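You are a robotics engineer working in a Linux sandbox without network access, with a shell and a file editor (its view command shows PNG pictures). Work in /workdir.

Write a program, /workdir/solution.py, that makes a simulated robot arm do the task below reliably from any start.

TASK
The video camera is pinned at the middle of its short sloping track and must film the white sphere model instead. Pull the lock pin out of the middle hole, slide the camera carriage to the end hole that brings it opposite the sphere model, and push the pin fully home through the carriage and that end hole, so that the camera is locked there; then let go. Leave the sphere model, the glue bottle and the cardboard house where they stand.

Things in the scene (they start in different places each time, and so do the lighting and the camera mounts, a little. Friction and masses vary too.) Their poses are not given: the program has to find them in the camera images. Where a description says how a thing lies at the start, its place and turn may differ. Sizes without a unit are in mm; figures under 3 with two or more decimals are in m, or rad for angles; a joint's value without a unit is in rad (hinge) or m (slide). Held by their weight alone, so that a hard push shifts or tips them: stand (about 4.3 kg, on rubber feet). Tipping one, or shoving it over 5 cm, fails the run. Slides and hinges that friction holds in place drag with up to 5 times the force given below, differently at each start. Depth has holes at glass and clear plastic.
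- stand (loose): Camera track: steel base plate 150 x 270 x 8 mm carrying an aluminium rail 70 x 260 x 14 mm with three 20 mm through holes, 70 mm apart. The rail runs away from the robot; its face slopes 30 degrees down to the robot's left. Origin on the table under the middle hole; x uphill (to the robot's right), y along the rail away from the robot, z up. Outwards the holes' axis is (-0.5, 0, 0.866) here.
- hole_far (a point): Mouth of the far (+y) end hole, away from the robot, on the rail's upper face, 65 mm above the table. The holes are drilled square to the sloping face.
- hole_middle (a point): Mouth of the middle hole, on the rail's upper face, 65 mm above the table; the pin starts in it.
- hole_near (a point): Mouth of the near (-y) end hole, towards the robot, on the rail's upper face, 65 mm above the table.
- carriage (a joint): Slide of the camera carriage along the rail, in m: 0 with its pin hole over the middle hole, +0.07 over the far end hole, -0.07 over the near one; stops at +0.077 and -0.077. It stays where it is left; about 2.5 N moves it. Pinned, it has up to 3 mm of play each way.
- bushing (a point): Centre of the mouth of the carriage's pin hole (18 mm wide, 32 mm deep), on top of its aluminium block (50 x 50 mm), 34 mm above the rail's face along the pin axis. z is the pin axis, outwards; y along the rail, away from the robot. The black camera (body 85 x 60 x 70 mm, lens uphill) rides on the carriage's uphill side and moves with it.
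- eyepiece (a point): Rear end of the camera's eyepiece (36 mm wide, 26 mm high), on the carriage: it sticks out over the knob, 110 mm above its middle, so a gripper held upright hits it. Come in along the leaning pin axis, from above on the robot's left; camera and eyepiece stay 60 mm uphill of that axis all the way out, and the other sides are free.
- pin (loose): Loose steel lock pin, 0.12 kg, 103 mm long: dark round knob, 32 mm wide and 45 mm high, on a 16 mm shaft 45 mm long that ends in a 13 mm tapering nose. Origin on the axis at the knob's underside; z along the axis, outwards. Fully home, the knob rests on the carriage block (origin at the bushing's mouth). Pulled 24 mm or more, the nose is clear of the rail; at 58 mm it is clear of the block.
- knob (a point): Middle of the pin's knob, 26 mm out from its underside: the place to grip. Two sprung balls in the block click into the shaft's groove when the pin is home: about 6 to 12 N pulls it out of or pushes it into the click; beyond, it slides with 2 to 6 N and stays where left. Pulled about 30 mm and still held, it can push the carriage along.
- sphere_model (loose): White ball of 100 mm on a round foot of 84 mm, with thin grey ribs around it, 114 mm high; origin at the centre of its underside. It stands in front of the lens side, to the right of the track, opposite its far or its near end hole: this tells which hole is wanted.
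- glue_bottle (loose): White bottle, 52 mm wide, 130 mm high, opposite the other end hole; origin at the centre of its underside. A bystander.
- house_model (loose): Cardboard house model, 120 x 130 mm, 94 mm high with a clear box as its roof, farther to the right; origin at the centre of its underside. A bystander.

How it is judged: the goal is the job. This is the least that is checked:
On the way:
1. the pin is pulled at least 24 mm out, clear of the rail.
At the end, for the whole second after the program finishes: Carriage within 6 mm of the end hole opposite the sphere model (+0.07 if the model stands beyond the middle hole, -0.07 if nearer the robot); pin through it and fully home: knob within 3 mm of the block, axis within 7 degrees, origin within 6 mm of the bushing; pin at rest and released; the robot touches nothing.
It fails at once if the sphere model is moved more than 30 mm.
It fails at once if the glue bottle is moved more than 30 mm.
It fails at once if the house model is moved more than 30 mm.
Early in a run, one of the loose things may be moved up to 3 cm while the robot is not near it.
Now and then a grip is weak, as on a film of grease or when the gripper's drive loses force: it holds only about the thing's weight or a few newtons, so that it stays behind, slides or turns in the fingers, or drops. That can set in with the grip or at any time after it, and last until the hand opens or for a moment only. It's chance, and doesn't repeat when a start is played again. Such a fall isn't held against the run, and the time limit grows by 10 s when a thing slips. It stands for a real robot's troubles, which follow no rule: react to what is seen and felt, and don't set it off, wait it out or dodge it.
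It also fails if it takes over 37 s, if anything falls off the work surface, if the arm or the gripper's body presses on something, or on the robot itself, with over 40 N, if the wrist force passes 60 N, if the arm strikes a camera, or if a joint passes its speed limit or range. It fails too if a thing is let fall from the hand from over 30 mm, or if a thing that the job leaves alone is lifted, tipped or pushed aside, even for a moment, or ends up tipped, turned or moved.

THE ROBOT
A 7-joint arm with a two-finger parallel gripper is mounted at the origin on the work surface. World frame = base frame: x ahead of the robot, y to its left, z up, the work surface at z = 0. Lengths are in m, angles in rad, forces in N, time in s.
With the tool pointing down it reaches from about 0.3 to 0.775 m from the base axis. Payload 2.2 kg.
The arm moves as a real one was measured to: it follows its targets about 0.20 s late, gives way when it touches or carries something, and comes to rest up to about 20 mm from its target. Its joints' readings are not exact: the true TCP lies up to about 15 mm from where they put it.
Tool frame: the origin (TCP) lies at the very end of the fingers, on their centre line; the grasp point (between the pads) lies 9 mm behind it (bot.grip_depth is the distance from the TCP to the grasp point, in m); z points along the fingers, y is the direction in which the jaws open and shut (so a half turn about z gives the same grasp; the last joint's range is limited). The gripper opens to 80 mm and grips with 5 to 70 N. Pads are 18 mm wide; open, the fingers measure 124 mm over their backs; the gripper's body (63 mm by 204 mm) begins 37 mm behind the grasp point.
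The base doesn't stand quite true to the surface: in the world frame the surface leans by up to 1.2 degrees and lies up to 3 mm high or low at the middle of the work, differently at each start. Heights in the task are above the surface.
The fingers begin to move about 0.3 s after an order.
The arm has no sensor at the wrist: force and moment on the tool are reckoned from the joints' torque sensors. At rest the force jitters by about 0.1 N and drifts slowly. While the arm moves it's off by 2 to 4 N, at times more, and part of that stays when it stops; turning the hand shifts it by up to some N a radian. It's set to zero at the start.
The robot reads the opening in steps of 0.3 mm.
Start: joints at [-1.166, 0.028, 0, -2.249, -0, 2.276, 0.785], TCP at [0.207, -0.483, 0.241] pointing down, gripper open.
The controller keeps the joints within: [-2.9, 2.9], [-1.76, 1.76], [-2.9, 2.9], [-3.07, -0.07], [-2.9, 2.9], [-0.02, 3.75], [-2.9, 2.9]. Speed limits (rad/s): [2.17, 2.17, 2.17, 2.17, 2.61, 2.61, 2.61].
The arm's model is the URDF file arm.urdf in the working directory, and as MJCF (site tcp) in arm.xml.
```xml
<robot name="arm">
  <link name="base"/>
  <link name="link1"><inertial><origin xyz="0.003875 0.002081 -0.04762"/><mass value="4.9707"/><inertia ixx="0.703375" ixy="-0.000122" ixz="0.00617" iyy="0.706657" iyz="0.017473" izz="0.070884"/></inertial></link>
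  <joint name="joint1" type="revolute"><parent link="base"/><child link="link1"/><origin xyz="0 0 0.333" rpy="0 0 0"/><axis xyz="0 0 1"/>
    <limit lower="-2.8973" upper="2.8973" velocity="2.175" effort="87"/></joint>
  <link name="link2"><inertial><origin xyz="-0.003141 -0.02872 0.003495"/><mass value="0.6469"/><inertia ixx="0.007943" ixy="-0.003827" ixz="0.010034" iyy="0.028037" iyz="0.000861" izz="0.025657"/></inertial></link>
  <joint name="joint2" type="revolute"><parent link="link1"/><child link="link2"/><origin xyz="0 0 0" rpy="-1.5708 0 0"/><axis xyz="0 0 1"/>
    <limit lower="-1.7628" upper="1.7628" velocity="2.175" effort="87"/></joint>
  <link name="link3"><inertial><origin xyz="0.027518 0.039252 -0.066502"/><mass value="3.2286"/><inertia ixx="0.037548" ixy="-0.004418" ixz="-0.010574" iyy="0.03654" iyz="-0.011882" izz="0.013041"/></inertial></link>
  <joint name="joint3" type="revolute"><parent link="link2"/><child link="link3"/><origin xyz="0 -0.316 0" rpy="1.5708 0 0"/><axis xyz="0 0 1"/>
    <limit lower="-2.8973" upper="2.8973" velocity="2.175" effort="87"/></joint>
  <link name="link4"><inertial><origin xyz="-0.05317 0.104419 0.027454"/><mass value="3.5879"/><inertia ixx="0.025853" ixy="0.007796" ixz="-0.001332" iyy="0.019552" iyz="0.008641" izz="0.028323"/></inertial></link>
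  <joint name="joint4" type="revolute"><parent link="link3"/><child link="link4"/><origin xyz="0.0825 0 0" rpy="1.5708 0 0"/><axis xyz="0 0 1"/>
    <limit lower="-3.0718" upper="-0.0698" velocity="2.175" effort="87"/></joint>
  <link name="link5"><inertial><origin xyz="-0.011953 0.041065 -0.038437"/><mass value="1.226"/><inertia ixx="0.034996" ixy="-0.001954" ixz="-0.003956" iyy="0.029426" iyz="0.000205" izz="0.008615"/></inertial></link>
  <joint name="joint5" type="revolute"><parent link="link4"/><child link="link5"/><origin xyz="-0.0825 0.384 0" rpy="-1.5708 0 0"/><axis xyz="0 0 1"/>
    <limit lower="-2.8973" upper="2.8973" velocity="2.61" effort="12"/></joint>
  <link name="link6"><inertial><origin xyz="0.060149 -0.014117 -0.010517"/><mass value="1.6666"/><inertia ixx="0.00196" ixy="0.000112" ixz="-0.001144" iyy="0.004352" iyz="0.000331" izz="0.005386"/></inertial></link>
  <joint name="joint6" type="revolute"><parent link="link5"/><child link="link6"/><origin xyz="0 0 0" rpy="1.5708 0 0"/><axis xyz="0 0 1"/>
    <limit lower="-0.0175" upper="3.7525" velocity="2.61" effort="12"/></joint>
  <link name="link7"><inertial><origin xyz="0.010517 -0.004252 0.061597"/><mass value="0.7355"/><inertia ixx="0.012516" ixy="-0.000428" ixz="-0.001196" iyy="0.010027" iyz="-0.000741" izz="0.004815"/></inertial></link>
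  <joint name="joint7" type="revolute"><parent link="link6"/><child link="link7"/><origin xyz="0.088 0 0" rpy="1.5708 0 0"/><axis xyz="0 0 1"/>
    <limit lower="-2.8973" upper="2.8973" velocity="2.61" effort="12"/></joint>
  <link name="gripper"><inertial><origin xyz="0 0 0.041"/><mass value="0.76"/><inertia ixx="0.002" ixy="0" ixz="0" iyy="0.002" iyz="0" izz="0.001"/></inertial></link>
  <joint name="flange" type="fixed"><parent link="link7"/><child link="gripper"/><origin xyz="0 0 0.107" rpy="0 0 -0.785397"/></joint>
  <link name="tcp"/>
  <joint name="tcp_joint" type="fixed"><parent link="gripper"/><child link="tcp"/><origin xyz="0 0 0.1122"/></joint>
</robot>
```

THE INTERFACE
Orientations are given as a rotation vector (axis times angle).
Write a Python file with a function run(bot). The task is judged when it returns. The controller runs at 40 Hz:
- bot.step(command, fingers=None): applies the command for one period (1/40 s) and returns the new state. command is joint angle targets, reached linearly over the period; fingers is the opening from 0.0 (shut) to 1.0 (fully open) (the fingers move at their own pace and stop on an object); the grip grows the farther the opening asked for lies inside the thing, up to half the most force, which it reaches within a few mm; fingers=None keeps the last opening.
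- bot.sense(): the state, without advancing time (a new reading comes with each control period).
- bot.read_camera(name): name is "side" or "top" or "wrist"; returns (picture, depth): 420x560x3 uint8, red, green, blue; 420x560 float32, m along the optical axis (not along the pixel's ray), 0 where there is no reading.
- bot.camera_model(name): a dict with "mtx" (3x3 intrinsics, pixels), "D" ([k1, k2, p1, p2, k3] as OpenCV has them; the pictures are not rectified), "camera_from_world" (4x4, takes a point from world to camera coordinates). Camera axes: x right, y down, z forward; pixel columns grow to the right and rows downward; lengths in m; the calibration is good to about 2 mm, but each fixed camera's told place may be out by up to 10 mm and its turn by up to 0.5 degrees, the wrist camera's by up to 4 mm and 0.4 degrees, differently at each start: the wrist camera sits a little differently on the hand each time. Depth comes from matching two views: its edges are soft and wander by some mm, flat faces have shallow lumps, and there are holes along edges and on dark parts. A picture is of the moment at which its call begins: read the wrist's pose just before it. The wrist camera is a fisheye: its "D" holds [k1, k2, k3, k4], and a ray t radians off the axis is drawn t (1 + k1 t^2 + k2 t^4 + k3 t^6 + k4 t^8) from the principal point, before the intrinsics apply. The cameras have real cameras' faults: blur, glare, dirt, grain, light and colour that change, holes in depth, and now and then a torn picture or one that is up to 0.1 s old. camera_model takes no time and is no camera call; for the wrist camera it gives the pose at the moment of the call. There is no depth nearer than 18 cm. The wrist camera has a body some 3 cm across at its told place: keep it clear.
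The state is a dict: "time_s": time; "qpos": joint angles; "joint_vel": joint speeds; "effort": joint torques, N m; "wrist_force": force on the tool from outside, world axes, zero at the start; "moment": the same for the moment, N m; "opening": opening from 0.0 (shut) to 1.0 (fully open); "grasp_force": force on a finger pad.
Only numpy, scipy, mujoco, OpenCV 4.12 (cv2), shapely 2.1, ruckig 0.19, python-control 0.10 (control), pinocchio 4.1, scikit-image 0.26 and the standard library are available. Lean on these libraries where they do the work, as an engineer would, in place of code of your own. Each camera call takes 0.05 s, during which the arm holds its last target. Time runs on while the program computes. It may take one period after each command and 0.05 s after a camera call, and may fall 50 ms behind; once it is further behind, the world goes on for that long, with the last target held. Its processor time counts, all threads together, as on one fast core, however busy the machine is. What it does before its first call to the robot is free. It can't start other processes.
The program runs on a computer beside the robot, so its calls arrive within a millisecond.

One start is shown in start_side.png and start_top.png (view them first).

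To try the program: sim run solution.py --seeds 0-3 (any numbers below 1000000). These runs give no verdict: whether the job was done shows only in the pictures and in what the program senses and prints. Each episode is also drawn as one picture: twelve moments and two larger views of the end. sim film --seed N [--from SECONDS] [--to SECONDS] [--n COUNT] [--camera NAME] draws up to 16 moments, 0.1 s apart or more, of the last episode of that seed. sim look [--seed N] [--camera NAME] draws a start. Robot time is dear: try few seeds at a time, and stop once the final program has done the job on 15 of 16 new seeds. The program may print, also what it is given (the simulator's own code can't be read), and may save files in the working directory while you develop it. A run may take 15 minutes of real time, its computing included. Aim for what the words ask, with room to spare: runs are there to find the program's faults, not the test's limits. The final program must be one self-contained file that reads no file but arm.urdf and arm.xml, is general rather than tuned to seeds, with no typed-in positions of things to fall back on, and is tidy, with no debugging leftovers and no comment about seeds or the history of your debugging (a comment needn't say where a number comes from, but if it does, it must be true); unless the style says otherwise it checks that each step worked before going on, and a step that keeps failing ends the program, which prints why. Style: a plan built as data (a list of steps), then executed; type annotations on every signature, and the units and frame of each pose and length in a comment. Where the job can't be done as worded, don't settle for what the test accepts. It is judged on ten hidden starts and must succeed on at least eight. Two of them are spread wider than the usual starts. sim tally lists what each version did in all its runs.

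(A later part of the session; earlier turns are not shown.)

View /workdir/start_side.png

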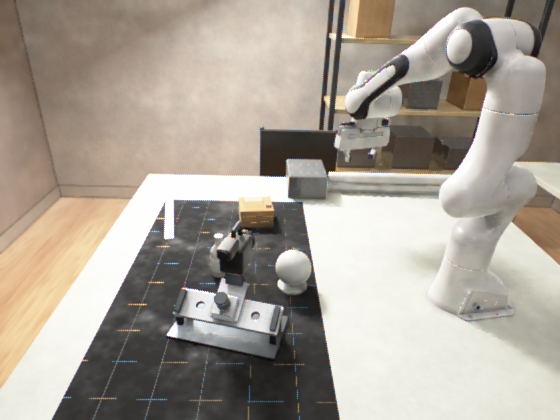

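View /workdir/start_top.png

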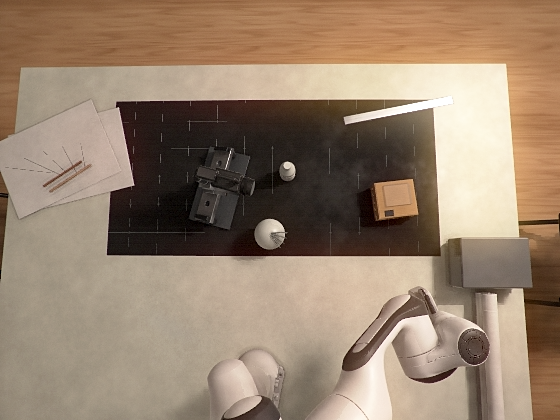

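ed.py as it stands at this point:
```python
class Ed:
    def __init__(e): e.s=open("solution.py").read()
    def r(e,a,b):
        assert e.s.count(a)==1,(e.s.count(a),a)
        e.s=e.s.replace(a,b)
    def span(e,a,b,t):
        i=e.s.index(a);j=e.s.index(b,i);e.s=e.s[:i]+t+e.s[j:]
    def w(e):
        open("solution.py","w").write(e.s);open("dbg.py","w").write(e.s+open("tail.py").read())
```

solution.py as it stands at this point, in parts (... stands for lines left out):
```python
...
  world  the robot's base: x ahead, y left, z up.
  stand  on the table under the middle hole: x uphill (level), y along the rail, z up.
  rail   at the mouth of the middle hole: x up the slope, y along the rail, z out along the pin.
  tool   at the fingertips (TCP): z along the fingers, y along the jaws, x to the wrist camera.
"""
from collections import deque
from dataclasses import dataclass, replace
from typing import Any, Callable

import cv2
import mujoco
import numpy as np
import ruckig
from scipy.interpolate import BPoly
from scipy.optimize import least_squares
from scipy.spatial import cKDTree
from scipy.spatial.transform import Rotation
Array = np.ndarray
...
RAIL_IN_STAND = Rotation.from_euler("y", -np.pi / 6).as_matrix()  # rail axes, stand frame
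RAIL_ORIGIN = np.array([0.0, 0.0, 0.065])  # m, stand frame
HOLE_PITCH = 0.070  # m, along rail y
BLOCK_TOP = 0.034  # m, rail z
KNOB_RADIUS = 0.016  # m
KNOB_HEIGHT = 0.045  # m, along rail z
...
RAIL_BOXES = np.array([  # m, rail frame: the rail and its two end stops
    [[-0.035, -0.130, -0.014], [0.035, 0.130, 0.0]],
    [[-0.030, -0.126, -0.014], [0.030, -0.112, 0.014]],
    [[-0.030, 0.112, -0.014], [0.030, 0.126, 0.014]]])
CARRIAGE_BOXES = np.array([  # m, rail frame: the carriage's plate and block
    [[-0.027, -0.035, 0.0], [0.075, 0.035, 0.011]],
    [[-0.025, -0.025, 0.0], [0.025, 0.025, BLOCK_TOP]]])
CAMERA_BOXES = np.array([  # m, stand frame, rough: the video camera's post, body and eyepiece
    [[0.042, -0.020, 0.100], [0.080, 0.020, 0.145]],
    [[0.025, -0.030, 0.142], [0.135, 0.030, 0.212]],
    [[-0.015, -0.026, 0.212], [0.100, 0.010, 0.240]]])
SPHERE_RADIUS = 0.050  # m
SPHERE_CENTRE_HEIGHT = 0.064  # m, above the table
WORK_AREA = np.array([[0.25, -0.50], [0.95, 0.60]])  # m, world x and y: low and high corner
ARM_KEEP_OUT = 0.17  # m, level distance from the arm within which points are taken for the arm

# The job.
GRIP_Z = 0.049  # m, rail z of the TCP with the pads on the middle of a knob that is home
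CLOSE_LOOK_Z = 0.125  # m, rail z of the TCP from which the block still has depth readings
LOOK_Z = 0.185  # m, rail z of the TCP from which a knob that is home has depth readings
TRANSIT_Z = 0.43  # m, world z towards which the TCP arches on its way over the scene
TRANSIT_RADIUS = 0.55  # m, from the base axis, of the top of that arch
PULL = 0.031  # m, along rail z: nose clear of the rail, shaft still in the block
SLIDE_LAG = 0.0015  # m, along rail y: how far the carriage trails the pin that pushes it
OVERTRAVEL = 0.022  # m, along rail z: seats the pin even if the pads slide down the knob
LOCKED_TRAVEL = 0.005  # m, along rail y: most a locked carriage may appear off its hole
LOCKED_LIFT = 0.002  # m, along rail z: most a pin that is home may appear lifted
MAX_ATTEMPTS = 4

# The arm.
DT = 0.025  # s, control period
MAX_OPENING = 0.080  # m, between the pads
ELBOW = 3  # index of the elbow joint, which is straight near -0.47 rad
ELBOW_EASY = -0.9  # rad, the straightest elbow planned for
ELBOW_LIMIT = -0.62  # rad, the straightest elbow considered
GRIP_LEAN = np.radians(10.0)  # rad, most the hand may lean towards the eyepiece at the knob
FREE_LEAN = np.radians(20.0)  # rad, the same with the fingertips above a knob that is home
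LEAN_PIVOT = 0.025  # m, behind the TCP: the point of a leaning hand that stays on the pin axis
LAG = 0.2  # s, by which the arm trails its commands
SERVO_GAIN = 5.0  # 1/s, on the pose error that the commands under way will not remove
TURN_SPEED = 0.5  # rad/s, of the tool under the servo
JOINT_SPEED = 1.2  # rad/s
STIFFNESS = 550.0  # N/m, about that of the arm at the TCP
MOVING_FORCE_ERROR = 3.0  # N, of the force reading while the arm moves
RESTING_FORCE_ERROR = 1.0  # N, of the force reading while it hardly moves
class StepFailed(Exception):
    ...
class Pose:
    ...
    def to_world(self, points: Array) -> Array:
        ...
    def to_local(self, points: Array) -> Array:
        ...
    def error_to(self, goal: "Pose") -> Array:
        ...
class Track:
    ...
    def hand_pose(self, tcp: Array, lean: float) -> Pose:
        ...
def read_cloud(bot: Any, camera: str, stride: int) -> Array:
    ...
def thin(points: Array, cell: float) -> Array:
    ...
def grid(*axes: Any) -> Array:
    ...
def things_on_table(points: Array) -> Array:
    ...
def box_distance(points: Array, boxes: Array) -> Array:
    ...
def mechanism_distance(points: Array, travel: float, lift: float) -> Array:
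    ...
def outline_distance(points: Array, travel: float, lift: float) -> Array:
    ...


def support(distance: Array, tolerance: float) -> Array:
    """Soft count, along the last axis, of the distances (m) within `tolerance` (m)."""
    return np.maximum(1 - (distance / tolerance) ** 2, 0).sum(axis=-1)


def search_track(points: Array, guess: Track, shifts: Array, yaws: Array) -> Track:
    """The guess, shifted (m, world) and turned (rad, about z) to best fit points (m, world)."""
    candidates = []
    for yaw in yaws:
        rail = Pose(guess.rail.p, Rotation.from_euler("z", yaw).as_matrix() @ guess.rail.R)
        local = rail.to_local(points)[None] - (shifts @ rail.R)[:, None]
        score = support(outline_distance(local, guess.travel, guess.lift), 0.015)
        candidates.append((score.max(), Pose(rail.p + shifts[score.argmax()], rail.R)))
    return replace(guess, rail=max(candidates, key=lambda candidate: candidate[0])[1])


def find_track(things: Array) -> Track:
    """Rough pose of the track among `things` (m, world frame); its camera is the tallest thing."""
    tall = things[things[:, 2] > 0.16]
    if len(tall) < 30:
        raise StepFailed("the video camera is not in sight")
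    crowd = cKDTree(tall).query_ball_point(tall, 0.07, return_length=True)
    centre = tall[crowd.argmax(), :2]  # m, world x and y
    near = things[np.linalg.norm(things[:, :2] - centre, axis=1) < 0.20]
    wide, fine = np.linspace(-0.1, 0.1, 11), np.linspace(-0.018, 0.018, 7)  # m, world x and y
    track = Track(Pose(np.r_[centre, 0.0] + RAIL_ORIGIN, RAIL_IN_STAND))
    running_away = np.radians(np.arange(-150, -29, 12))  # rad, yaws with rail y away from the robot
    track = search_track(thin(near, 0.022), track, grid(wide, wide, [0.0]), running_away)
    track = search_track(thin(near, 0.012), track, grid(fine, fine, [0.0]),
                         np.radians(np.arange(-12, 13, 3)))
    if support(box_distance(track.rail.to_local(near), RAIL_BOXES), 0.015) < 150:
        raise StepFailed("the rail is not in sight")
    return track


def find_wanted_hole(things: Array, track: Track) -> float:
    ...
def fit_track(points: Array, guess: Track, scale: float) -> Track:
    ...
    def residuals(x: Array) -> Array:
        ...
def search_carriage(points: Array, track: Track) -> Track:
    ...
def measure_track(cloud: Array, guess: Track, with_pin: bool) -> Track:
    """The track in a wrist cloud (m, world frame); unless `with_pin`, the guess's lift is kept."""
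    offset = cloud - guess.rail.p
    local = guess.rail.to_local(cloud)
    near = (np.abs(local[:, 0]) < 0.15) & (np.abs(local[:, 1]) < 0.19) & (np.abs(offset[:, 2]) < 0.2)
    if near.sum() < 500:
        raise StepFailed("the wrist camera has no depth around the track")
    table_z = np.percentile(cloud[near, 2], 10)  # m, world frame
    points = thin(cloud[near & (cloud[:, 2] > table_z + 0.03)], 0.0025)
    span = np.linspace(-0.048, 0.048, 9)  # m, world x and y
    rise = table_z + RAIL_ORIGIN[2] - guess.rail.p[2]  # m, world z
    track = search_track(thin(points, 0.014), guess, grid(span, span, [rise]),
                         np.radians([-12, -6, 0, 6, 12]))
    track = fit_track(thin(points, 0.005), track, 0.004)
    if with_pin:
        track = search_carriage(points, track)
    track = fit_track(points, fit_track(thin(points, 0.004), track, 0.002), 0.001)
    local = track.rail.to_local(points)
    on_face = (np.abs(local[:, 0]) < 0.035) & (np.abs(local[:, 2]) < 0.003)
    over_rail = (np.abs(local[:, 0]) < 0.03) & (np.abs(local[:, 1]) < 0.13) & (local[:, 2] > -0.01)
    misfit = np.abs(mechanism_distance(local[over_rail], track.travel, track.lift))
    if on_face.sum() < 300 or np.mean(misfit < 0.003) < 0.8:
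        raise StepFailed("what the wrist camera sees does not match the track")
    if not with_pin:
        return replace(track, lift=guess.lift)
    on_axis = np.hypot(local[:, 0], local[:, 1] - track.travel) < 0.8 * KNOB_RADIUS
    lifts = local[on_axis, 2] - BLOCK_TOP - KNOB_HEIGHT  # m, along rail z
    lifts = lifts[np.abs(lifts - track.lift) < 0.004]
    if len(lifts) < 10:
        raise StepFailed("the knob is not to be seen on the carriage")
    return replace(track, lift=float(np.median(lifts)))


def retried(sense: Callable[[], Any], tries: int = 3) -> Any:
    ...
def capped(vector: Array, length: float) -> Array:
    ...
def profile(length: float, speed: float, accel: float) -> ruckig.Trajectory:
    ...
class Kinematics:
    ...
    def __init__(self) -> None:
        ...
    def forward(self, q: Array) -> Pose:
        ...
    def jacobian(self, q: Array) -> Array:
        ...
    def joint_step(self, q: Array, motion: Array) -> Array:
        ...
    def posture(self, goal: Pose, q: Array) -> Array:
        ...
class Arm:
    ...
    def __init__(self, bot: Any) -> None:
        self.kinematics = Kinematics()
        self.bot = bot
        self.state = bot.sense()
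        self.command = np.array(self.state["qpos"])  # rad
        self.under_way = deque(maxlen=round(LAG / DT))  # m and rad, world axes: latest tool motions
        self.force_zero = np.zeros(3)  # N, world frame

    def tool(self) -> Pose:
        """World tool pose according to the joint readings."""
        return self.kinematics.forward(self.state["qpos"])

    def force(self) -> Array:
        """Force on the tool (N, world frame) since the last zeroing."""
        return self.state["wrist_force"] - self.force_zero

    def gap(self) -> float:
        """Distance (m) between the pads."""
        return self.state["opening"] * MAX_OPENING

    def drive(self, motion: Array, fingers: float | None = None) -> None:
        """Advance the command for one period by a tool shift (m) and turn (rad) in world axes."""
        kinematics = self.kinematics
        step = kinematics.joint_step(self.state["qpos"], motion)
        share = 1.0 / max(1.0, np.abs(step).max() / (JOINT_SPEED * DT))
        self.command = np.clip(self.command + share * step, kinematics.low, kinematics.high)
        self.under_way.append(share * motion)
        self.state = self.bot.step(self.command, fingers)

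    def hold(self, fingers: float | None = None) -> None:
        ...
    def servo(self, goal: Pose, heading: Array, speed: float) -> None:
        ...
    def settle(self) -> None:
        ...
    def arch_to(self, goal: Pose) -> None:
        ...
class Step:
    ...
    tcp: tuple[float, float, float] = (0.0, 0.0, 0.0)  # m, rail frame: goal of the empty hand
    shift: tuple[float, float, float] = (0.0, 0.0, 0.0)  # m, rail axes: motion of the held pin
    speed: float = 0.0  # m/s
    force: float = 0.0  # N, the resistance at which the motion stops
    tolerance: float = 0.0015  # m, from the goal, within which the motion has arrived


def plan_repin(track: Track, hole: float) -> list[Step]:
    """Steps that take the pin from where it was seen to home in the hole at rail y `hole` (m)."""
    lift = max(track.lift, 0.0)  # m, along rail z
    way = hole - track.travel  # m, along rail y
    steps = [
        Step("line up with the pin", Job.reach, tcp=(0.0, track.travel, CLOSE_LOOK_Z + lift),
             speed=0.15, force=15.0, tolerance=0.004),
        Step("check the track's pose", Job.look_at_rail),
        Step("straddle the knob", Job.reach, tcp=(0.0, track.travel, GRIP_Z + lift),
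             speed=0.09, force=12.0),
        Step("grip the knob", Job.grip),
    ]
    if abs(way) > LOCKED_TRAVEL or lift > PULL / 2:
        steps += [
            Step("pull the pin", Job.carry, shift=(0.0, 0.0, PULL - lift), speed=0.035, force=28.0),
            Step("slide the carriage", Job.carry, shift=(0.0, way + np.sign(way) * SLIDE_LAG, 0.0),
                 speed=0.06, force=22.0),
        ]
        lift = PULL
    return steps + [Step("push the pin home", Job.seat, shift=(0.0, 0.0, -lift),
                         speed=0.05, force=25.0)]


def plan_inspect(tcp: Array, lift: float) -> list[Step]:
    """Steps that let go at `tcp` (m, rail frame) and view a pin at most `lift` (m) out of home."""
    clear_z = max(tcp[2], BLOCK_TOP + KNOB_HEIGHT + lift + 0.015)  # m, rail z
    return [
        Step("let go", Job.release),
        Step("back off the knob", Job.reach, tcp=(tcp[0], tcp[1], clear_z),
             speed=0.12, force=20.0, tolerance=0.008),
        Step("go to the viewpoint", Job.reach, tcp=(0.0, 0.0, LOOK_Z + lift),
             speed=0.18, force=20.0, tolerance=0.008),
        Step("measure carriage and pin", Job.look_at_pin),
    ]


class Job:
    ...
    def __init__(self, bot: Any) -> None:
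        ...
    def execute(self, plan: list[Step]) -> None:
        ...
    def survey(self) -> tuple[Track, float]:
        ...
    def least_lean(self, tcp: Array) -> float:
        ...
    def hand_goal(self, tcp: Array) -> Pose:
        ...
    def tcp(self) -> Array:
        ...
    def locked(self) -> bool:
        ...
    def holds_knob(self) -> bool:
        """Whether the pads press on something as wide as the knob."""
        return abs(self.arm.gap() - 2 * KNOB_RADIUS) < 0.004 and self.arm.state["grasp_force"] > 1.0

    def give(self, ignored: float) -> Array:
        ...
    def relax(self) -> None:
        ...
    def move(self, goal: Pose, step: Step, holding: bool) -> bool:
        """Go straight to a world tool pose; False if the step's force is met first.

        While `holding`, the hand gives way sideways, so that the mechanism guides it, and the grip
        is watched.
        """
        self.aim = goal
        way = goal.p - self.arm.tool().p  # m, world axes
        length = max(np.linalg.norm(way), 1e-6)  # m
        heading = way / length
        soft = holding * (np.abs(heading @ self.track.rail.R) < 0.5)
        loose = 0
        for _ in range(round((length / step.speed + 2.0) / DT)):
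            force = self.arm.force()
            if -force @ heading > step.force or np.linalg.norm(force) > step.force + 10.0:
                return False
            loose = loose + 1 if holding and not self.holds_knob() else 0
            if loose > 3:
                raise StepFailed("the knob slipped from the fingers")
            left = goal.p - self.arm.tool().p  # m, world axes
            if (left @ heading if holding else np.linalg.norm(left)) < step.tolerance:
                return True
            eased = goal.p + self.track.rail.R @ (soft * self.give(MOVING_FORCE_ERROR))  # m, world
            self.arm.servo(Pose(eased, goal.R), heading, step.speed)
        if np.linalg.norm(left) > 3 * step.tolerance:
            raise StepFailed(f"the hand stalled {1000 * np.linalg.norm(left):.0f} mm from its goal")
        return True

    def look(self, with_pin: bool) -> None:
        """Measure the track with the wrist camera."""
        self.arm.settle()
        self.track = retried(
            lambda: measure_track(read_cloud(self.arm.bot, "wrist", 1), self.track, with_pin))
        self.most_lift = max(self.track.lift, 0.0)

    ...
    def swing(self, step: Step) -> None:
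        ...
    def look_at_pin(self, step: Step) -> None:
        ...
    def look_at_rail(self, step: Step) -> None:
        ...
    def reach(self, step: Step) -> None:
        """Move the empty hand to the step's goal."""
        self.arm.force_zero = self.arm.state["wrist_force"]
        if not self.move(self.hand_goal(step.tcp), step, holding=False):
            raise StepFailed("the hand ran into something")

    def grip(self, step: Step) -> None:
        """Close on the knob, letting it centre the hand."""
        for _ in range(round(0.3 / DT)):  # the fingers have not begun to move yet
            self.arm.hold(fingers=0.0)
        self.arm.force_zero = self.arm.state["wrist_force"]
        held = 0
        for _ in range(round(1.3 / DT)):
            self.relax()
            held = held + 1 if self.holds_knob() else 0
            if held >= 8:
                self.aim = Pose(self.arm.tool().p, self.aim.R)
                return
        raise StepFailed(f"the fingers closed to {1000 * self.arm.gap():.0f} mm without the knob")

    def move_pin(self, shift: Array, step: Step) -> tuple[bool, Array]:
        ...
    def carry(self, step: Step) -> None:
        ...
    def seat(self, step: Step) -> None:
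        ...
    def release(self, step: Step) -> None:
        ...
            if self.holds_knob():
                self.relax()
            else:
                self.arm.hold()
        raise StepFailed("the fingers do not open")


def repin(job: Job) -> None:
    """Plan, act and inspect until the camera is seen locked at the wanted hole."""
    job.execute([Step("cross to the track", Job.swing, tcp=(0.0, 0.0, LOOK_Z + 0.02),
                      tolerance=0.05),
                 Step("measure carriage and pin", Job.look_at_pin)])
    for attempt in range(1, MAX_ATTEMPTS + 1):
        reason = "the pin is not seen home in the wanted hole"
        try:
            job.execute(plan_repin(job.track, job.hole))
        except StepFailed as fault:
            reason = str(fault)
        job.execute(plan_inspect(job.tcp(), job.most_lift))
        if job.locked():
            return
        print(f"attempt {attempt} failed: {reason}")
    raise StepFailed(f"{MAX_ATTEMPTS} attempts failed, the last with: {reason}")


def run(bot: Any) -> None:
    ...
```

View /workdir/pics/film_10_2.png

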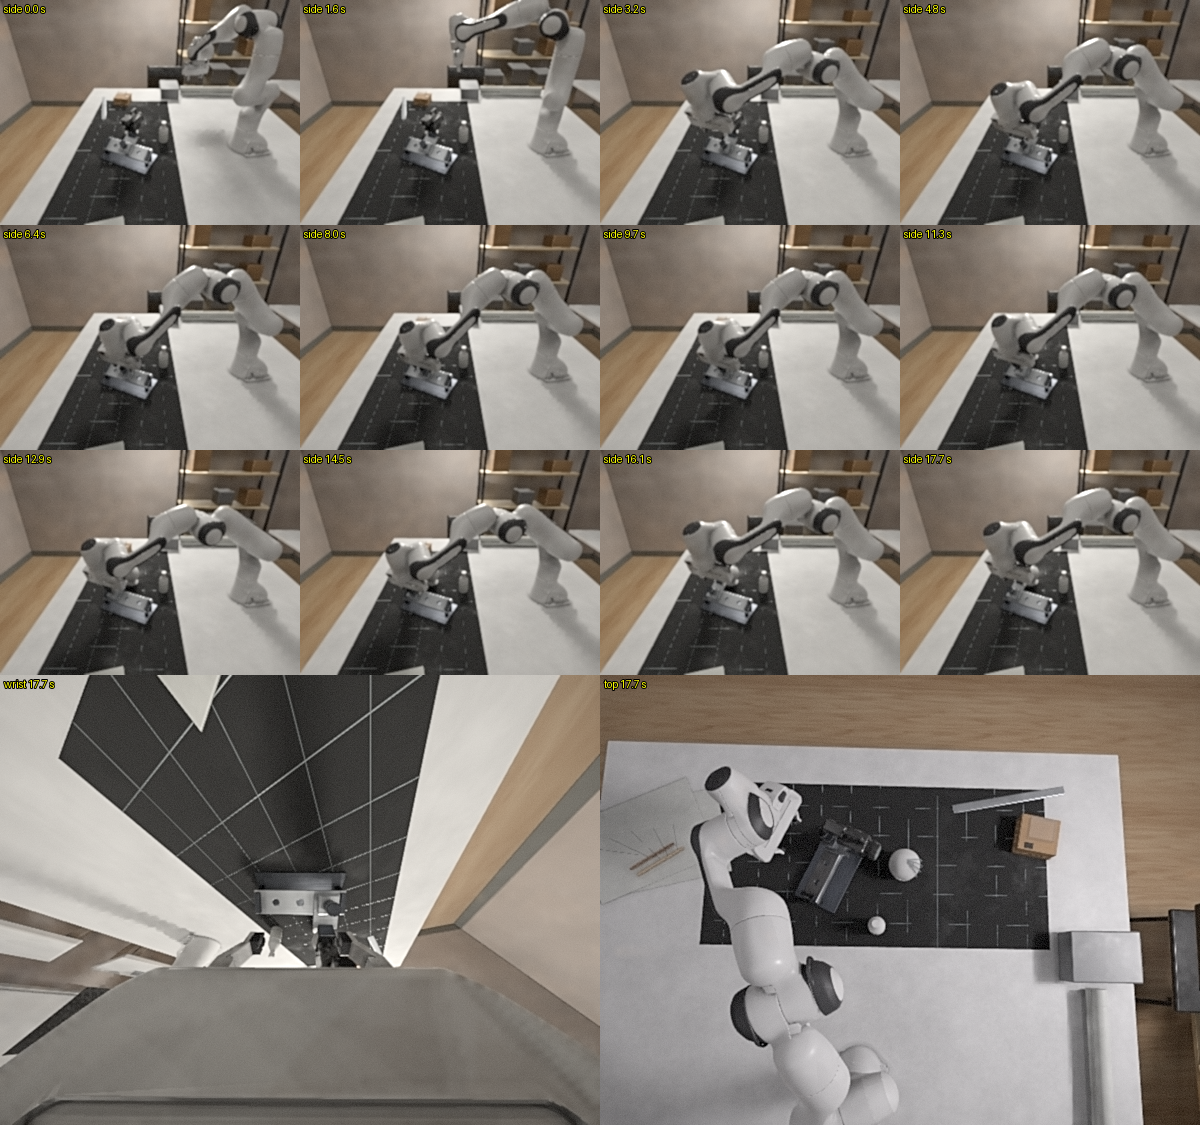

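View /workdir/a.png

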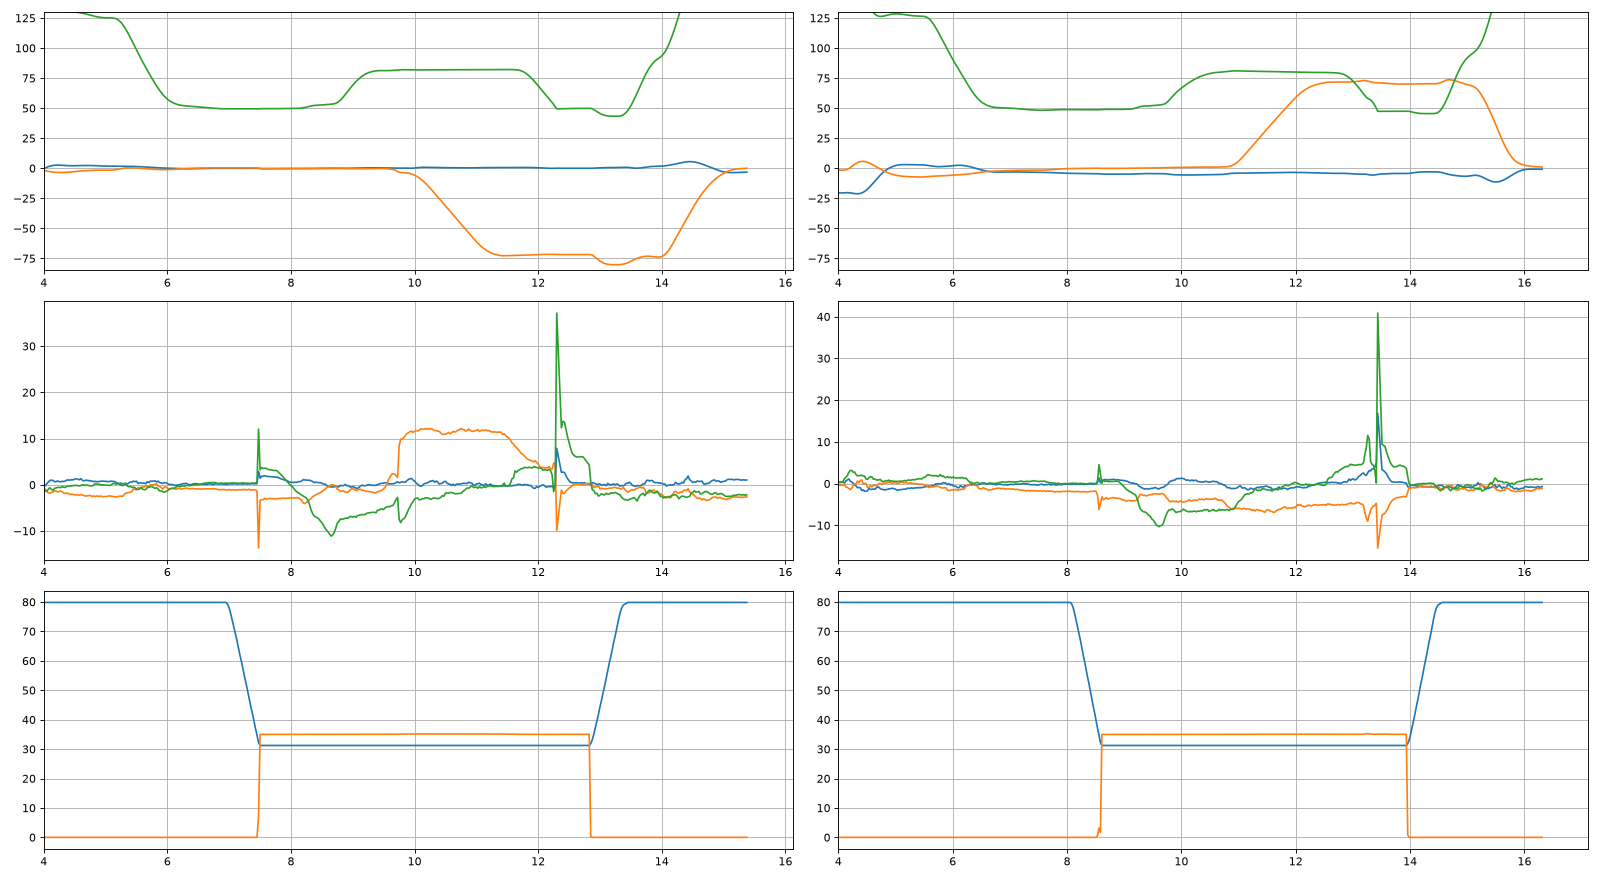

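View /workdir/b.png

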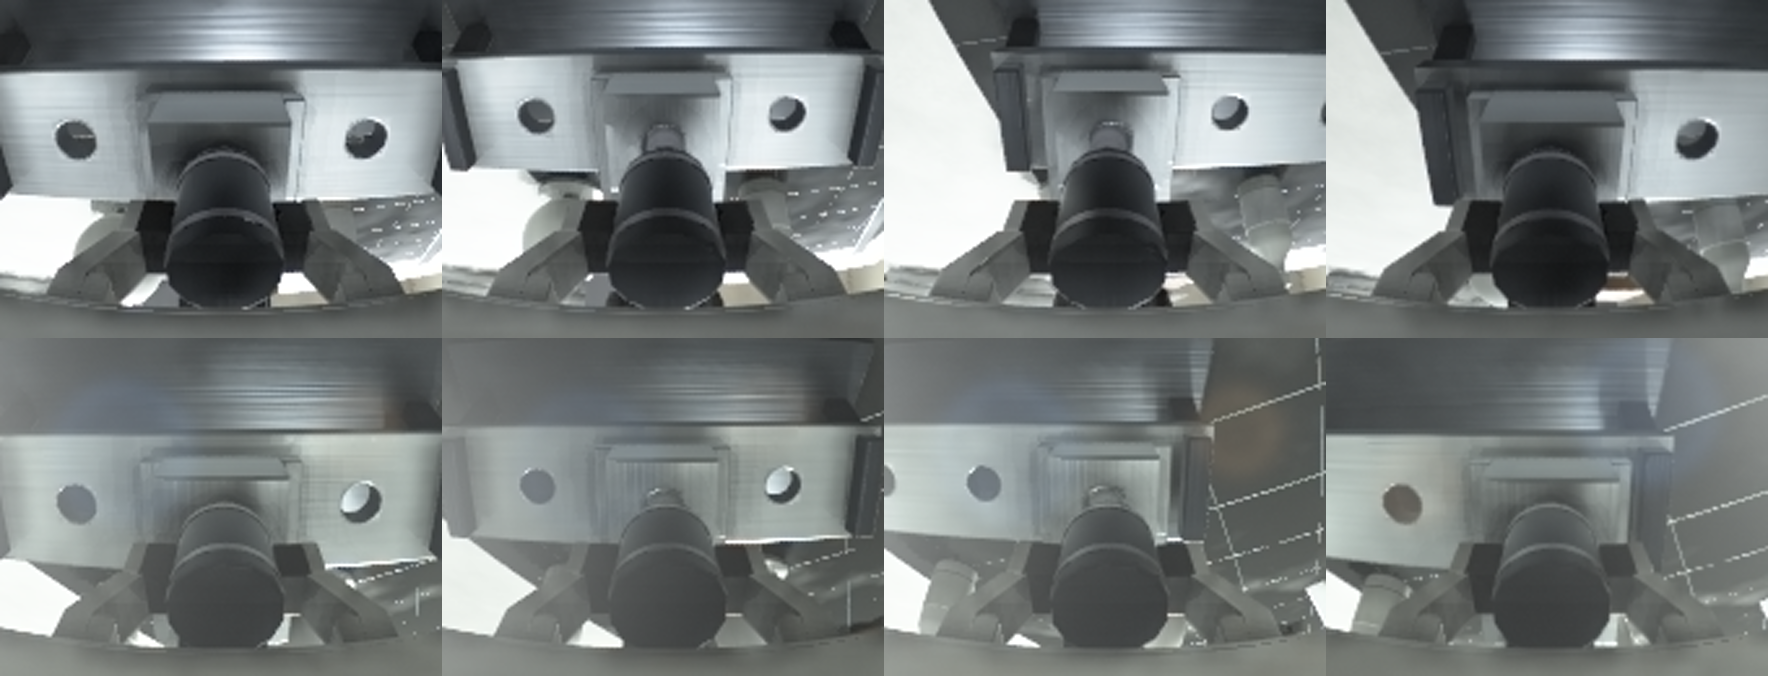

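```bash
cd /workdir; python3 - <<'E'
from ed import Ed
e=Ed()
e.r("""        self.force_zero = np.zeros(3)""","""        self.readings = deque([self.state["wrist_force"]], maxlen=5)  # N, world frame
        self.force_zero = np.zeros(3)""")
e.span("    def force(self)","    def gap",'''    def force(self) -> Array:
        """Force on the tool (N, world frame) since the last zeroing, without impact spikes."""
        return np.median(self.readings, axis=0) - self.force_zero

    def zero_force(self) -> None:
        """Take the present force reading as zero; the hand must be touching nothing."""
        self.force_zero = np.median(self.readings, axis=0)

''')
e.r("""self.bot.step(self.command, fingers)
""","""self.bot.step(self.command, fingers)
        self.readings.append(self.state["wrist_force"])
""")
e.s=e.s.replace('self.arm.force_zero = self.arm.state["wrist_force"]','self.arm.zero_force()')
e.span("        self.aim = goal\n","    def look(self",'''        way = goal.p - (self.aim if holding else self.arm.tool()).p  # m, world axes
        self.aim = goal
        length = max(np.linalg.norm(way), 1e-6)  # m
        heading = way / length
        soft = holding * (np.abs(heading @ self.track.rail.R) < 0.5)
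        loose = 0
        for _ in range(round((length / step.speed + 2.5) / DT)):
            force = self.arm.force()
            if -force @ heading > step.force or np.linalg.norm(force) > step.force + 10.0:
                return False
            loose = loose + 1 if holding and not self.holds_knob() else 0
            if loose > 3:
                raise StepFailed("the grip on the knob was lost")
            error = goal.p - self.arm.tool().p  # m, world axes
            left = error @ heading if holding else np.linalg.norm(error)  # m
            if left < step.tolerance:
                return True
            eased = goal.p + self.track.rail.R @ (soft * self.give(MOVING_FORCE_ERROR))  # m, world
            self.arm.servo(Pose(eased, goal.R), heading, step.speed)
        if left > 3 * step.tolerance:
            raise StepFailed(f"the hand stalled {1000 * left:.0f} mm from its goal")
        return True

''')
e.r('"""Whether the pads press on something','"""Whether the pads press firmly on something')
e.r('["grasp_force"] > 1.0','["grasp_force"] > 8.0')
e.r('the fingers closed to {1000 * self.arm.gap():.0f} mm without the knob','no firm hold, with the pads {1000 * self.arm.gap():.0f} mm apart')
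e.r("speed=0.09, force=12.0)","speed=0.09, force=12.0, tolerance=0.0025)")
e.r("speed=0.05, force=25.0","speed=0.04, force=22.0")
e.r("SLIDE_LAG = 0.0015","SLIDE_LAG = 0.001")
# search over several guesses
e.span("def search_track","def find_track",'''def search_track(points: Array, guesses: list[Track], shifts: Array, yaws: Array) -> Track:
    """The guess that, shifted (m, world) and turned (rad, about z), best fits points (m, world)."""
    candidates = []
    for guess, yaw in product(guesses, yaws):
        rail = Pose(guess.rail.p, Rotation.from_euler("z", yaw).as_matrix() @ guess.rail.R)
        local = rail.to_local(points)[None] - (shifts @ rail.R)[:, None]  # m, rail frame
        score = support(outline_distance(local, guess.travel, guess.lift), 0.015)
        best = Pose(rail.p + shifts[score.argmax()], rail.R)
        candidates.append((score.max(), replace(guess, rail=best)))
    return max(candidates, key=lambda candidate: candidate[0])[1]


''')
e.r("from typing","from itertools import product\nfrom typing")
e.r("0.022), track,","0.022), [track],");e.r("0.012), track,","0.012), [track],")
e.r("""    track = search_track(thin(points, 0.014), guess, grid(span, span, [rise]),
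                         np.radians([-12, -6, 0, 6, 12]))""","""    track = search_track(thin(points, 0.014), [guess, search_carriage(points, guess)],
                         grid(span, span, [rise]), np.radians([-12, -6, 0, 6, 12]))""")
e.span("def plan_inspect","class Job",'''def plan_let_go(tcp: Array, lift: float) -> list[Step]:
    """Steps that free the hand at `tcp` (m, rail frame) from a pin at most `lift` (m) out."""
    clear_z = max(tcp[2], BLOCK_TOP + KNOB_HEIGHT + lift + 0.015)  # m, rail z
    return [
        Step("let go", Job.release),
        Step("back off the knob", Job.reach, tcp=(tcp[0], tcp[1], clear_z),
             speed=0.12, force=20.0, tolerance=0.008),
    ]


def plan_inspect(view: Array, lift: float) -> list[Step]:
    """Steps that measure a pin at most `lift` (m) out, from that far above `view` (m, rail frame)."""
    return [
        Step("go to the viewpoint", Job.reach, tcp=(view[0], view[1], view[2] + lift),
             speed=0.18, force=20.0, tolerance=0.012),
        Step("measure carriage and pin", Job.look_at_pin),
    ]


''')
e.r("LOOK_Z = 0.185  # m, rail z of the TCP from which a knob that is home has depth readings\n",
"""VIEWS = np.array([  # m, rail frame: TCP places from which a knob that is home has depth readings
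    [0.0, 0.0, 0.185], [-0.020, -0.035, 0.215], [-0.030, 0.020, 0.190]])
""")
e.span("def repin(","def run(",'''def inspect(job: Job) -> None:
    """Measure carriage and pin, from one viewpoint after another until it works."""
    views = iter(VIEWS)
    retried(lambda: job.execute(plan_inspect(next(views), job.most_lift)), tries=len(VIEWS))


def repin(job: Job) -> None:
    """Plan, act and inspect until the camera is seen locked at the wanted hole."""
    job.execute(plan_cross())
    inspect(job)
    for attempt in range(1, MAX_ATTEMPTS + 1):
        reason = "the pin is not seen home in the wanted hole"
        try:
            job.execute(plan_repin(job.track, job.hole))
        except StepFailed as fault:
            reason = str(fault)
        job.execute(plan_let_go(job.tcp(), job.most_lift))
        inspect(job)
        if job.locked():
            return
        print(f"attempt {attempt} failed: {reason}")
    raise StepFailed(f"{MAX_ATTEMPTS} attempts failed, the last with: {reason}")


''')
e.r("def plan_repin",'''def plan_cross() -> list[Step]:
    """Steps that bring the hand from its start to just above the first viewpoint."""
    x, y, z = VIEWS[0]  # m, rail frame
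    return [Step("cross to the track", Job.swing, tcp=(x, y, z + 0.012), tolerance=0.05)]


def plan_repin''')
e.w()
E
cat > off2.py <<'E'
import pickle,glob,sys,numpy as np, solution as S
from scipy.spatial.transform import Rotation as Ro
rng=np.random.default_rng(0)
class B:
    def __init__(s,c): s.c=c
    def camera_model(s,n): return s.c[1]
    def read_camera(s,n): return s.c[2:]
for f in sorted(glob.glob("data/r*")):
    d=pickle.load(open(f,"rb")); W=[c for c in d["cam"] if c[0]=="wrist"]; rail=S.Pose(*d["ev"][-1][2:4]); out=[]
    for k in (0,-1):
        P=S.read_cloud(B(W[k]),"wrist",1)
        try: T=S.measure_track(P,S.Track(rail),True)
        except S.StepFailed as e: out.append(str(e)); continue
        r=[]
        for i in range(8):
            a=rng.uniform(0,6.3);m=.045 if k==0 else .012
            G=S.Track(S.Pose(rail.p+[m*np.cos(a),m*np.sin(a),rng.uniform(-.4,.4)*m],Ro.from_euler("z",rng.uniform(-5,5)*m).as_matrix()@rail.R),0 if k==0 else rng.uniform(-.07,.07))
            try: M=S.measure_track(P,G,True); r.append(round(1e3*float(max(abs(M.rail.p-T.rail.p).max(),abs(M.travel-T.travel),abs(M.lift-T.lift))),1))
            except S.StepFailed as e: r.append(str(e)[:12])
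        out.append((round(float(T.travel),4),r))
    print(f,out)
E
OMP_NUM_THREADS=1 python3 off2.py; sim run dbg.py --seeds 4-7 | cut -c1-150
```

```text
data/r1799216945.201.pkl [(0.0003, [0.0, 0.0, 0.0, 0.0, 0.0, 0.0, 0.0, 0.0]), (-0.0689, [0.0, 0.0, 0.0, 0.0, 0.0, 0.0, 0.0, 0.0])]
data/r1799216946.366.pkl [(0.0001, [0.0, 0.0, 0.0, 0.0, 0.0, 0.0, 0.0, 0.0]), (0.0726, [0.0, 0.0, 0.0, 0.0, 0.0, 0.0, 0.0, 0.0])]
seed 4: ran (17.72 s, 0.22 s of it while the program computed)
  peaks (forces smoothed over 0.04 s; joint_speed as a share of its limit): {'wrist_N': 24.7, 'joint_speed': 0.4}
  printed:
    hole 0.07 lean 0.0 [641.3 -12.1  65. ] -24.0
     3.69 cross to the track tcp[ -2.6  -5.3 190.8] Fpk[-4.2  4.6  3.8] F[-3.2  4.3  1.5] gap79.9 g0 s0.0 h0.0 q4 -1.21
     3.69 go to the viewpoin tcp[ -2.6  -5.3 190.8] Fpk[0. 0. 0.] F[0. 0. 0.] gap79.9 g0 s0.0 h0.0 q4 -1.21
     3.82 measure carriage a tcp[ -0.5 -13.9 178.7] Fpk[-0.1 -0.1 -0.2] F[-0.1 -0.  -0.1] gap79.9 g0 s-0.2 h-0.3 q4 -1.21
     4.54 line up with the p tcp[ -1.2  -0.8 128.2] Fpk[ 1.1 -0.8  2.3] F[ 0.1 -0.5 -0. ] gap79.9 g0 s-0.2 h-0.3 q4 -1.28
     4.82 check the track's  tcp[ -0.8   0.6 126. ] Fpk[ 0.5 -0.9  0.8] F[ 0.5 -0.7  0.7] gap79.9 g0 s-0.1 h-0.3 q4 -1.29
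     6.32 straddle the knob  tcp[ 0.2 -1.4 51.1] Fpk[-1.  -0.5  0.9] F[-0.1 -0.1 -0.1] gap79.9 g0 s-0.1 h-0.3 q4 -1.46
     7.34 grip the knob      tcp[ 0.7 -1.  50.5] Fpk[ 0.2 -0.5  0.3] F[0.1 0.1 0.3] gap31.2 g35 s-0.1 h-0.3 q4 -1.46
     8.87 pull the pin       tcp[ 1.7 -1.  80.2] Fpk[ -2.9  -1.9 -10.6] F[-0.8  1.4 -6.5] gap31.2 g35 s-0.1 h-0.3 q4 -1.42
    11.04 slide the carriage tcp[ 1.9 69.  82.2] Fpk[-1.8 -9.8 -6.6] F[ 1.  -9.5  2.4] gap31.2 g35 s69.8 h-0.3 q4 -0.95
    13.04 push the pin home  tcp[ 1.5 69.1 48.6] Fpk[ 3.6 -9.5 23.1] F[ 3.6 -4.  23.1] gap31.2 g35 s70.0 h-0.3 q4 -1.07
    14.32 let go             tcp[ 0.1 67.2 43.9] Fpk[ 3.6 -4.  24.6] F[-0.8  0.7  0.4] gap61.5 g0 s70.0 h-0.3 q4 -1.03
    14.97 back off the knob  tcp[ 0.3 71.2 88.3] Fpk[ 1.3 -0.8 -2. ] F[ 1.3  0.5 -1.7] gap79.9 g0 s70.0 h-0.3 q4 -0.99
    15.79 go to the viewpoin tcp[ -1.1   6.1 177.6] Fpk[ 1.2  1.5 -2.2] F[ 0.4 -0.9  1.4] gap79.9 g0 s70.0 h-0.3 q4 -1.10
    16.32 measure carriage a tcp[  2.   -2.6 177.8] Fpk[ 0.7 -1.3  1.1] F[ 0.5 -1.1  0.4] gap79.9 g0 s69.8 h-0.5 q4 -1.14
    locked: carriage at +69.8 mm, knob -0.5 mm off the block
    data/r1799217289.038.pkl
seed 5: ran (17.43 s, 0.18 s of it while the program computed)
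  peaks (forces smoothed over 0.04 s; joint_speed as a share of its limit): {'wrist_N': 25.35, 'joint_speed': 0.49}
  printed:
    hole 0.07 lean 0.0 [475.4 124.1  65. ] -18.0
     3.43 cross to the track tcp[ -5.4  -0.5 190.4] Fpk[ 3.8  3.4 -2.8] F[ 1.7  1.3 -0.4] gap79.9 g0 s0.0 h0.0 q4 -1.80
     3.43 go to the viewpoin tcp[ -5.4  -0.5 190.4] Fpk[0. 0. 0.] F[0. 0. 0.] gap79.9 g0 s0.0 h0.0 q4 -1.80
     3.56 measure carriage a tcp[ -7.7  -4.3 179.9] Fpk[-0.3 -0.2 -0.3] F[-0.2 -0.1 -0.2] gap79.9 g0 s0.1 h0.0 q4 -1.80
     4.33 line up with the p tcp[ -0.2  -2.5 128. ] Fpk[0.6 0.5 1.7] F[0.1 0.3 0.3] gap79.9 g0 s0.1 h0.0 q4 -1.96
     4.73 check the track's  tcp[  2.7  -2.5 128.5] Fpk[0.2 0.9 1. ] F[0.  0.9 0.6] gap79.9 g0 s0.3 h0.0 q4 -1.98
     6.13 straddle the knob  tcp[ 0.  -0.9 51.3] Fpk[0.8 0.9 1.6] F[-0.1 -0.   0.2] gap79.9 g0 s0.3 h0.0 q4 -2.09
     7.16 grip the knob      tcp[-0.6 -1.4 51.4] Fpk[ 2.  -6.6  6.3] F[ 1.9 -2.7  2.7] gap31.2 g35 s0.3 h0.0 q4 -2.09
     8.81 pull the pin       tcp[-0.  -0.6 81.2] Fpk[ -2.1  -2.8 -10.3] F[-0.6 -1.3 -4.9] gap31.2 g35 s1.1 h0.0 q4 -2.05
    10.86 slide the carriage tcp[-0.3 68.3 83.2] Fpk[ -1.2 -11.2  -5.3] F[  0.7 -10.4   1.7] gap31.2 g35 s70.0 h0.0 q4 -1.84
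    12.93 push the pin home  tcp[-0.1 67.2 49.4] Fpk[  7.4 -10.4  28.2] F[ 4.1 -5.1 23.1] gap31.2 g35 s68.8 h0.0 q4 -1.91
    14.18 let go             tcp[ 2.9 61.4 44. ] Fpk[ 4.2 -5.1 24.5] F[-0.  -0.2  0.1] gap61.5 g0 s68.8 h0.0 q4 -1.90
    14.86 back off the knob  tcp[-1.1 66.6 88.9] Fpk[-1.  -1.  -2.2] F[ 0.2 -0.9 -0.1] gap79.9 g0 s68.8 h0.0 q4 -1.83
    15.68 go to the viewpoin tcp[  1.8   7.  178. ] Fpk[-1.8  1.2 -1.5] F[-0.8  0.4 -0.2] gap79.9 g0 s68.8 h0.0 q4 -1.85
    16.08 measure carriage a tcp[  4.    0.  180.2] Fpk[-1.6  0.7 -0.4] F[-1.2  0.5  0. ] gap79.9 g0 s68.8 h0.4 q4 -1.87
    locked: carriage at +68.8 mm, knob 0.4 mm off the block
    data/r1799217289.507.pkl
seed 6: ran (17.47 s, 0.32 s of it while the program computed)
  peaks (forces smoothed over 0.04 s; joint_speed as a share of its limit): {'wrist_N': 24.69, 'joint_speed': 0.42}
  printed:
    hole -0.07 lean 0.0 [586.7 -36.1  65. ] -15.0
     3.51 cross to the track tcp[ -4.4  -5.2 189.3] Fpk[ 4.8 -3.8 -2.7] F[ 3.8 -1.5 -1.9] gap79.9 g0 s0.0 h0.0 q4 -1.70
     3.51 go to the viewpoin tcp[ -4.4  -5.2 189.3] Fpk[0. 0. 0.] F[0. 0. 0.] gap79.9 g0 s0.0 h0.0 q4 -1.70
     3.63 measure carriage a tcp[-14.  -10.4 178. ] Fpk[ 0.1  0.2 -0.2] F[ 0.1  0.1 -0.1] gap79.9 g0 s0.3 h-0.1 q4 -1.70
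     4.47 line up with the p tcp[ -0.8  -1.5 128.1] Fpk[-1.5 -0.8  2.3] F[ 0.4 -0.6  0.3] gap79.9 g0 s0.3 h-0.1 q4 -1.78
     4.72 check the track's  tcp[ -0.3  -0.7 127.4] Fpk[ 0.7 -0.6  0.7] F[ 0.6 -0.6  0.5] gap79.9 g0 s0.0 h-0.1 q4 -1.79
     6.24 straddle the knob  tcp[-0.2 -0.  51.4] Fpk[-1.1 -1.5  1.6] F[-1.1 -0.3  1.3] gap79.9 g0 s0.0 h-0.1 q4 -1.87
     7.27 grip the knob      tcp[-0.4 -0.9 50.6] Fpk[ 2.1 -9.   8.3] F[ 1.9 -3.2  3.6] gap31.2 g35 s0.0 h-0.1 q4 -1.87
     8.82 pull the pin       tcp[ 0.1 -0.7 80.2] Fpk[ 1.7 -3.2 -9.8] F[-0.6 -0.7 -4.3] gap31.2 g35 s0.3 h-0.1 q4 -1.86
    10.77 slide the carriage tcp[ -0.1 -71.1  84.4] Fpk[ 0.9 12.8 -7.1] F[0.4 9.7 2.4] gap31.2 g35 s-70.1 h-0.1 q4 -2.10
    12.59 push the pin home  tcp[ -0.6 -72.5  50.1] Fpk[ 4.7 10.1 23.1] F[ 4.4 -2.4 23.1] gap31.2 g35 s-71.6 h-0.1 q4 -2.14
    13.89 let go             tcp[  4.4 -77.9  46.5] Fpk[ 4.3  4.1 24.4] F[ 1.3  1.  -0.5] gap61.5 g0 s-71.6 h-0.1 q4 -2.14
    14.57 back off the knob  tcp[ -1.2 -72.5  87.9] Fpk[-1.5 -1.1 -1.9] F[-0.6 -1.1 -0.3] gap79.9 g0 s-71.6 h-0.1 q4 -2.09
    15.57 go to the viewpoin tcp[ -1.3  -9.8 179. ] Fpk[ 0.8 -1.1 -1.2] F[ 0.1 -0.1  0.6] gap79.9 g0 s-71.6 h-0.1 q4 -1.74
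    16.07 measure carriage a tcp[ -5.1  -1.4 180.2] Fpk[-0.9 -0.4  0.7] F[-0.8  0.1 -0. ] gap79.9 g0 s-68.6 h0.0 q4 -1.69
    locked: carriage at -68.6 mm, knob 0.0 mm off the block
    data/r1799217288.752.pkl
seed 7: ran (18.12 s, 0.19 s of it while the program computed)
  peaks (forces smoothed over 0.04 s; joint_speed as a share of its limit): {'wrist_N': 26.25, 'joint_speed': 0.42}
  printed:
    hole 0.07 lean 0.0 [609.7  31.4  65. ] -21.0
     3.56 cross to the track tcp[ -3.   -5.1 190.1] Fpk[ 2.  -4.5  2.9] F[ 0.3 -2.2 -1.3] gap79.9 g0 s0.0 h0.0 q4 -1.38
     3.56 go to the viewpoin tcp[ -3.   -5.1 190.1] Fpk[0. 0. 0.] F[0. 0. 0.] gap79.9 g0 s0.0 h0.0 q4 -1.38
     3.68 measure carriage a tcp[-13.4  -2.1 176.1] Fpk[ 0.2 -0.2 -0.2] F[ 0.  -0.2 -0.2] gap79.9 g0 s0.1 h-0.0 q4 -1.38
     4.46 line up with the p tcp[ -3.6   0.6 125.7] Fpk[-1.1  0.9  2.8] F[-0.3  0.9  0.9] gap79.9 g0 s0.1 h-0.0 q4 -1.56
     5.01 check the track's  tcp[  2.8  -3.9 128.4] Fpk[-1.1  1.1  1.9] F[-0.2  0.7  1.9] gap79.9 g0 s-0.1 h-0.0 q4 -1.60
     6.46 straddle the knob  tcp[ 0.1 -1.3 51.1] Fpk[ 1.2 -1.5  1.1] F[ 0.9 -1.1  0.6] gap79.9 g0 s-0.1 h-0.0 q4 -1.71
     7.48 grip the knob      tcp[ 0.4 -0.8 50.9] Fpk[ 1.  -1.1  1.1] F[-0.1 -0.   0.2] gap31.2 g35 s-0.1 h-0.0 q4 -1.71
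     9.11 pull the pin       tcp[ 0.6  0.2 80.4] Fpk[ -1.5  -2.6 -10.6] F[-1.5 -0.5 -6.1] gap31.2 g35 s0.9 h-0.0 q4 -1.67
    11.28 slide the carriage tcp[ 1.  68.9 82.4] Fpk[ -1.9 -13.5  -6.7] F[  1.3 -11.7   1.4] gap31.2 g35 s69.6 h-0.0 q4 -1.34
    13.36 push the pin home  tcp[ 1.1 68.3 48.8] Fpk[  4.7 -11.4  23.1] F[ 3.8 -4.5 23.1] gap31.2 g35 s69.0 h-0.0 q4 -1.43
    14.66 let go             tcp[ 2.4 63.9 42.4] Fpk[ 4.  -4.6 24.5] F[-0.1  0.3 -2.2] gap61.5 g0 s69.0 h-0.0 q4 -1.42
    15.36 back off the knob  tcp[ 0.7 69.2 89.4] Fpk[ 0.6  0.6 -2.1] F[ 0.3  0.  -0.3] gap79.9 g0 s69.0 h-0.0 q4 -1.33
    16.21 go to the viewpoin tcp[  1.9   5.8 177.4] Fpk[ 1.2 -1.1  1.3] F[-0.9 -0.5  0.9] gap79.9 g0 s69.0 h-0.0 q4 -1.46
    16.71 measure carriage a tcp[  4.3  -3.3 178.3] Fpk[-1.1 -0.6  1. ] F[-0.8  0.1  0.8] gap79.9 g0 s67.7 h0.5 q4 -1.49
    locked: carriage at +67.7 mm, knob 0.5 mm off the block
    data/r1799217291.392.pkl
seed 4 drawn, picture: /workdir/pics/film_14_4.png
seed 5 drawn, picture: /workdir/pics/film_14_5.png
seed 6 drawn, picture: /workdir/pics/film_14_6.png
seed 7 drawn, picture: /workdir/pics/film_14_7.png
4 run
```

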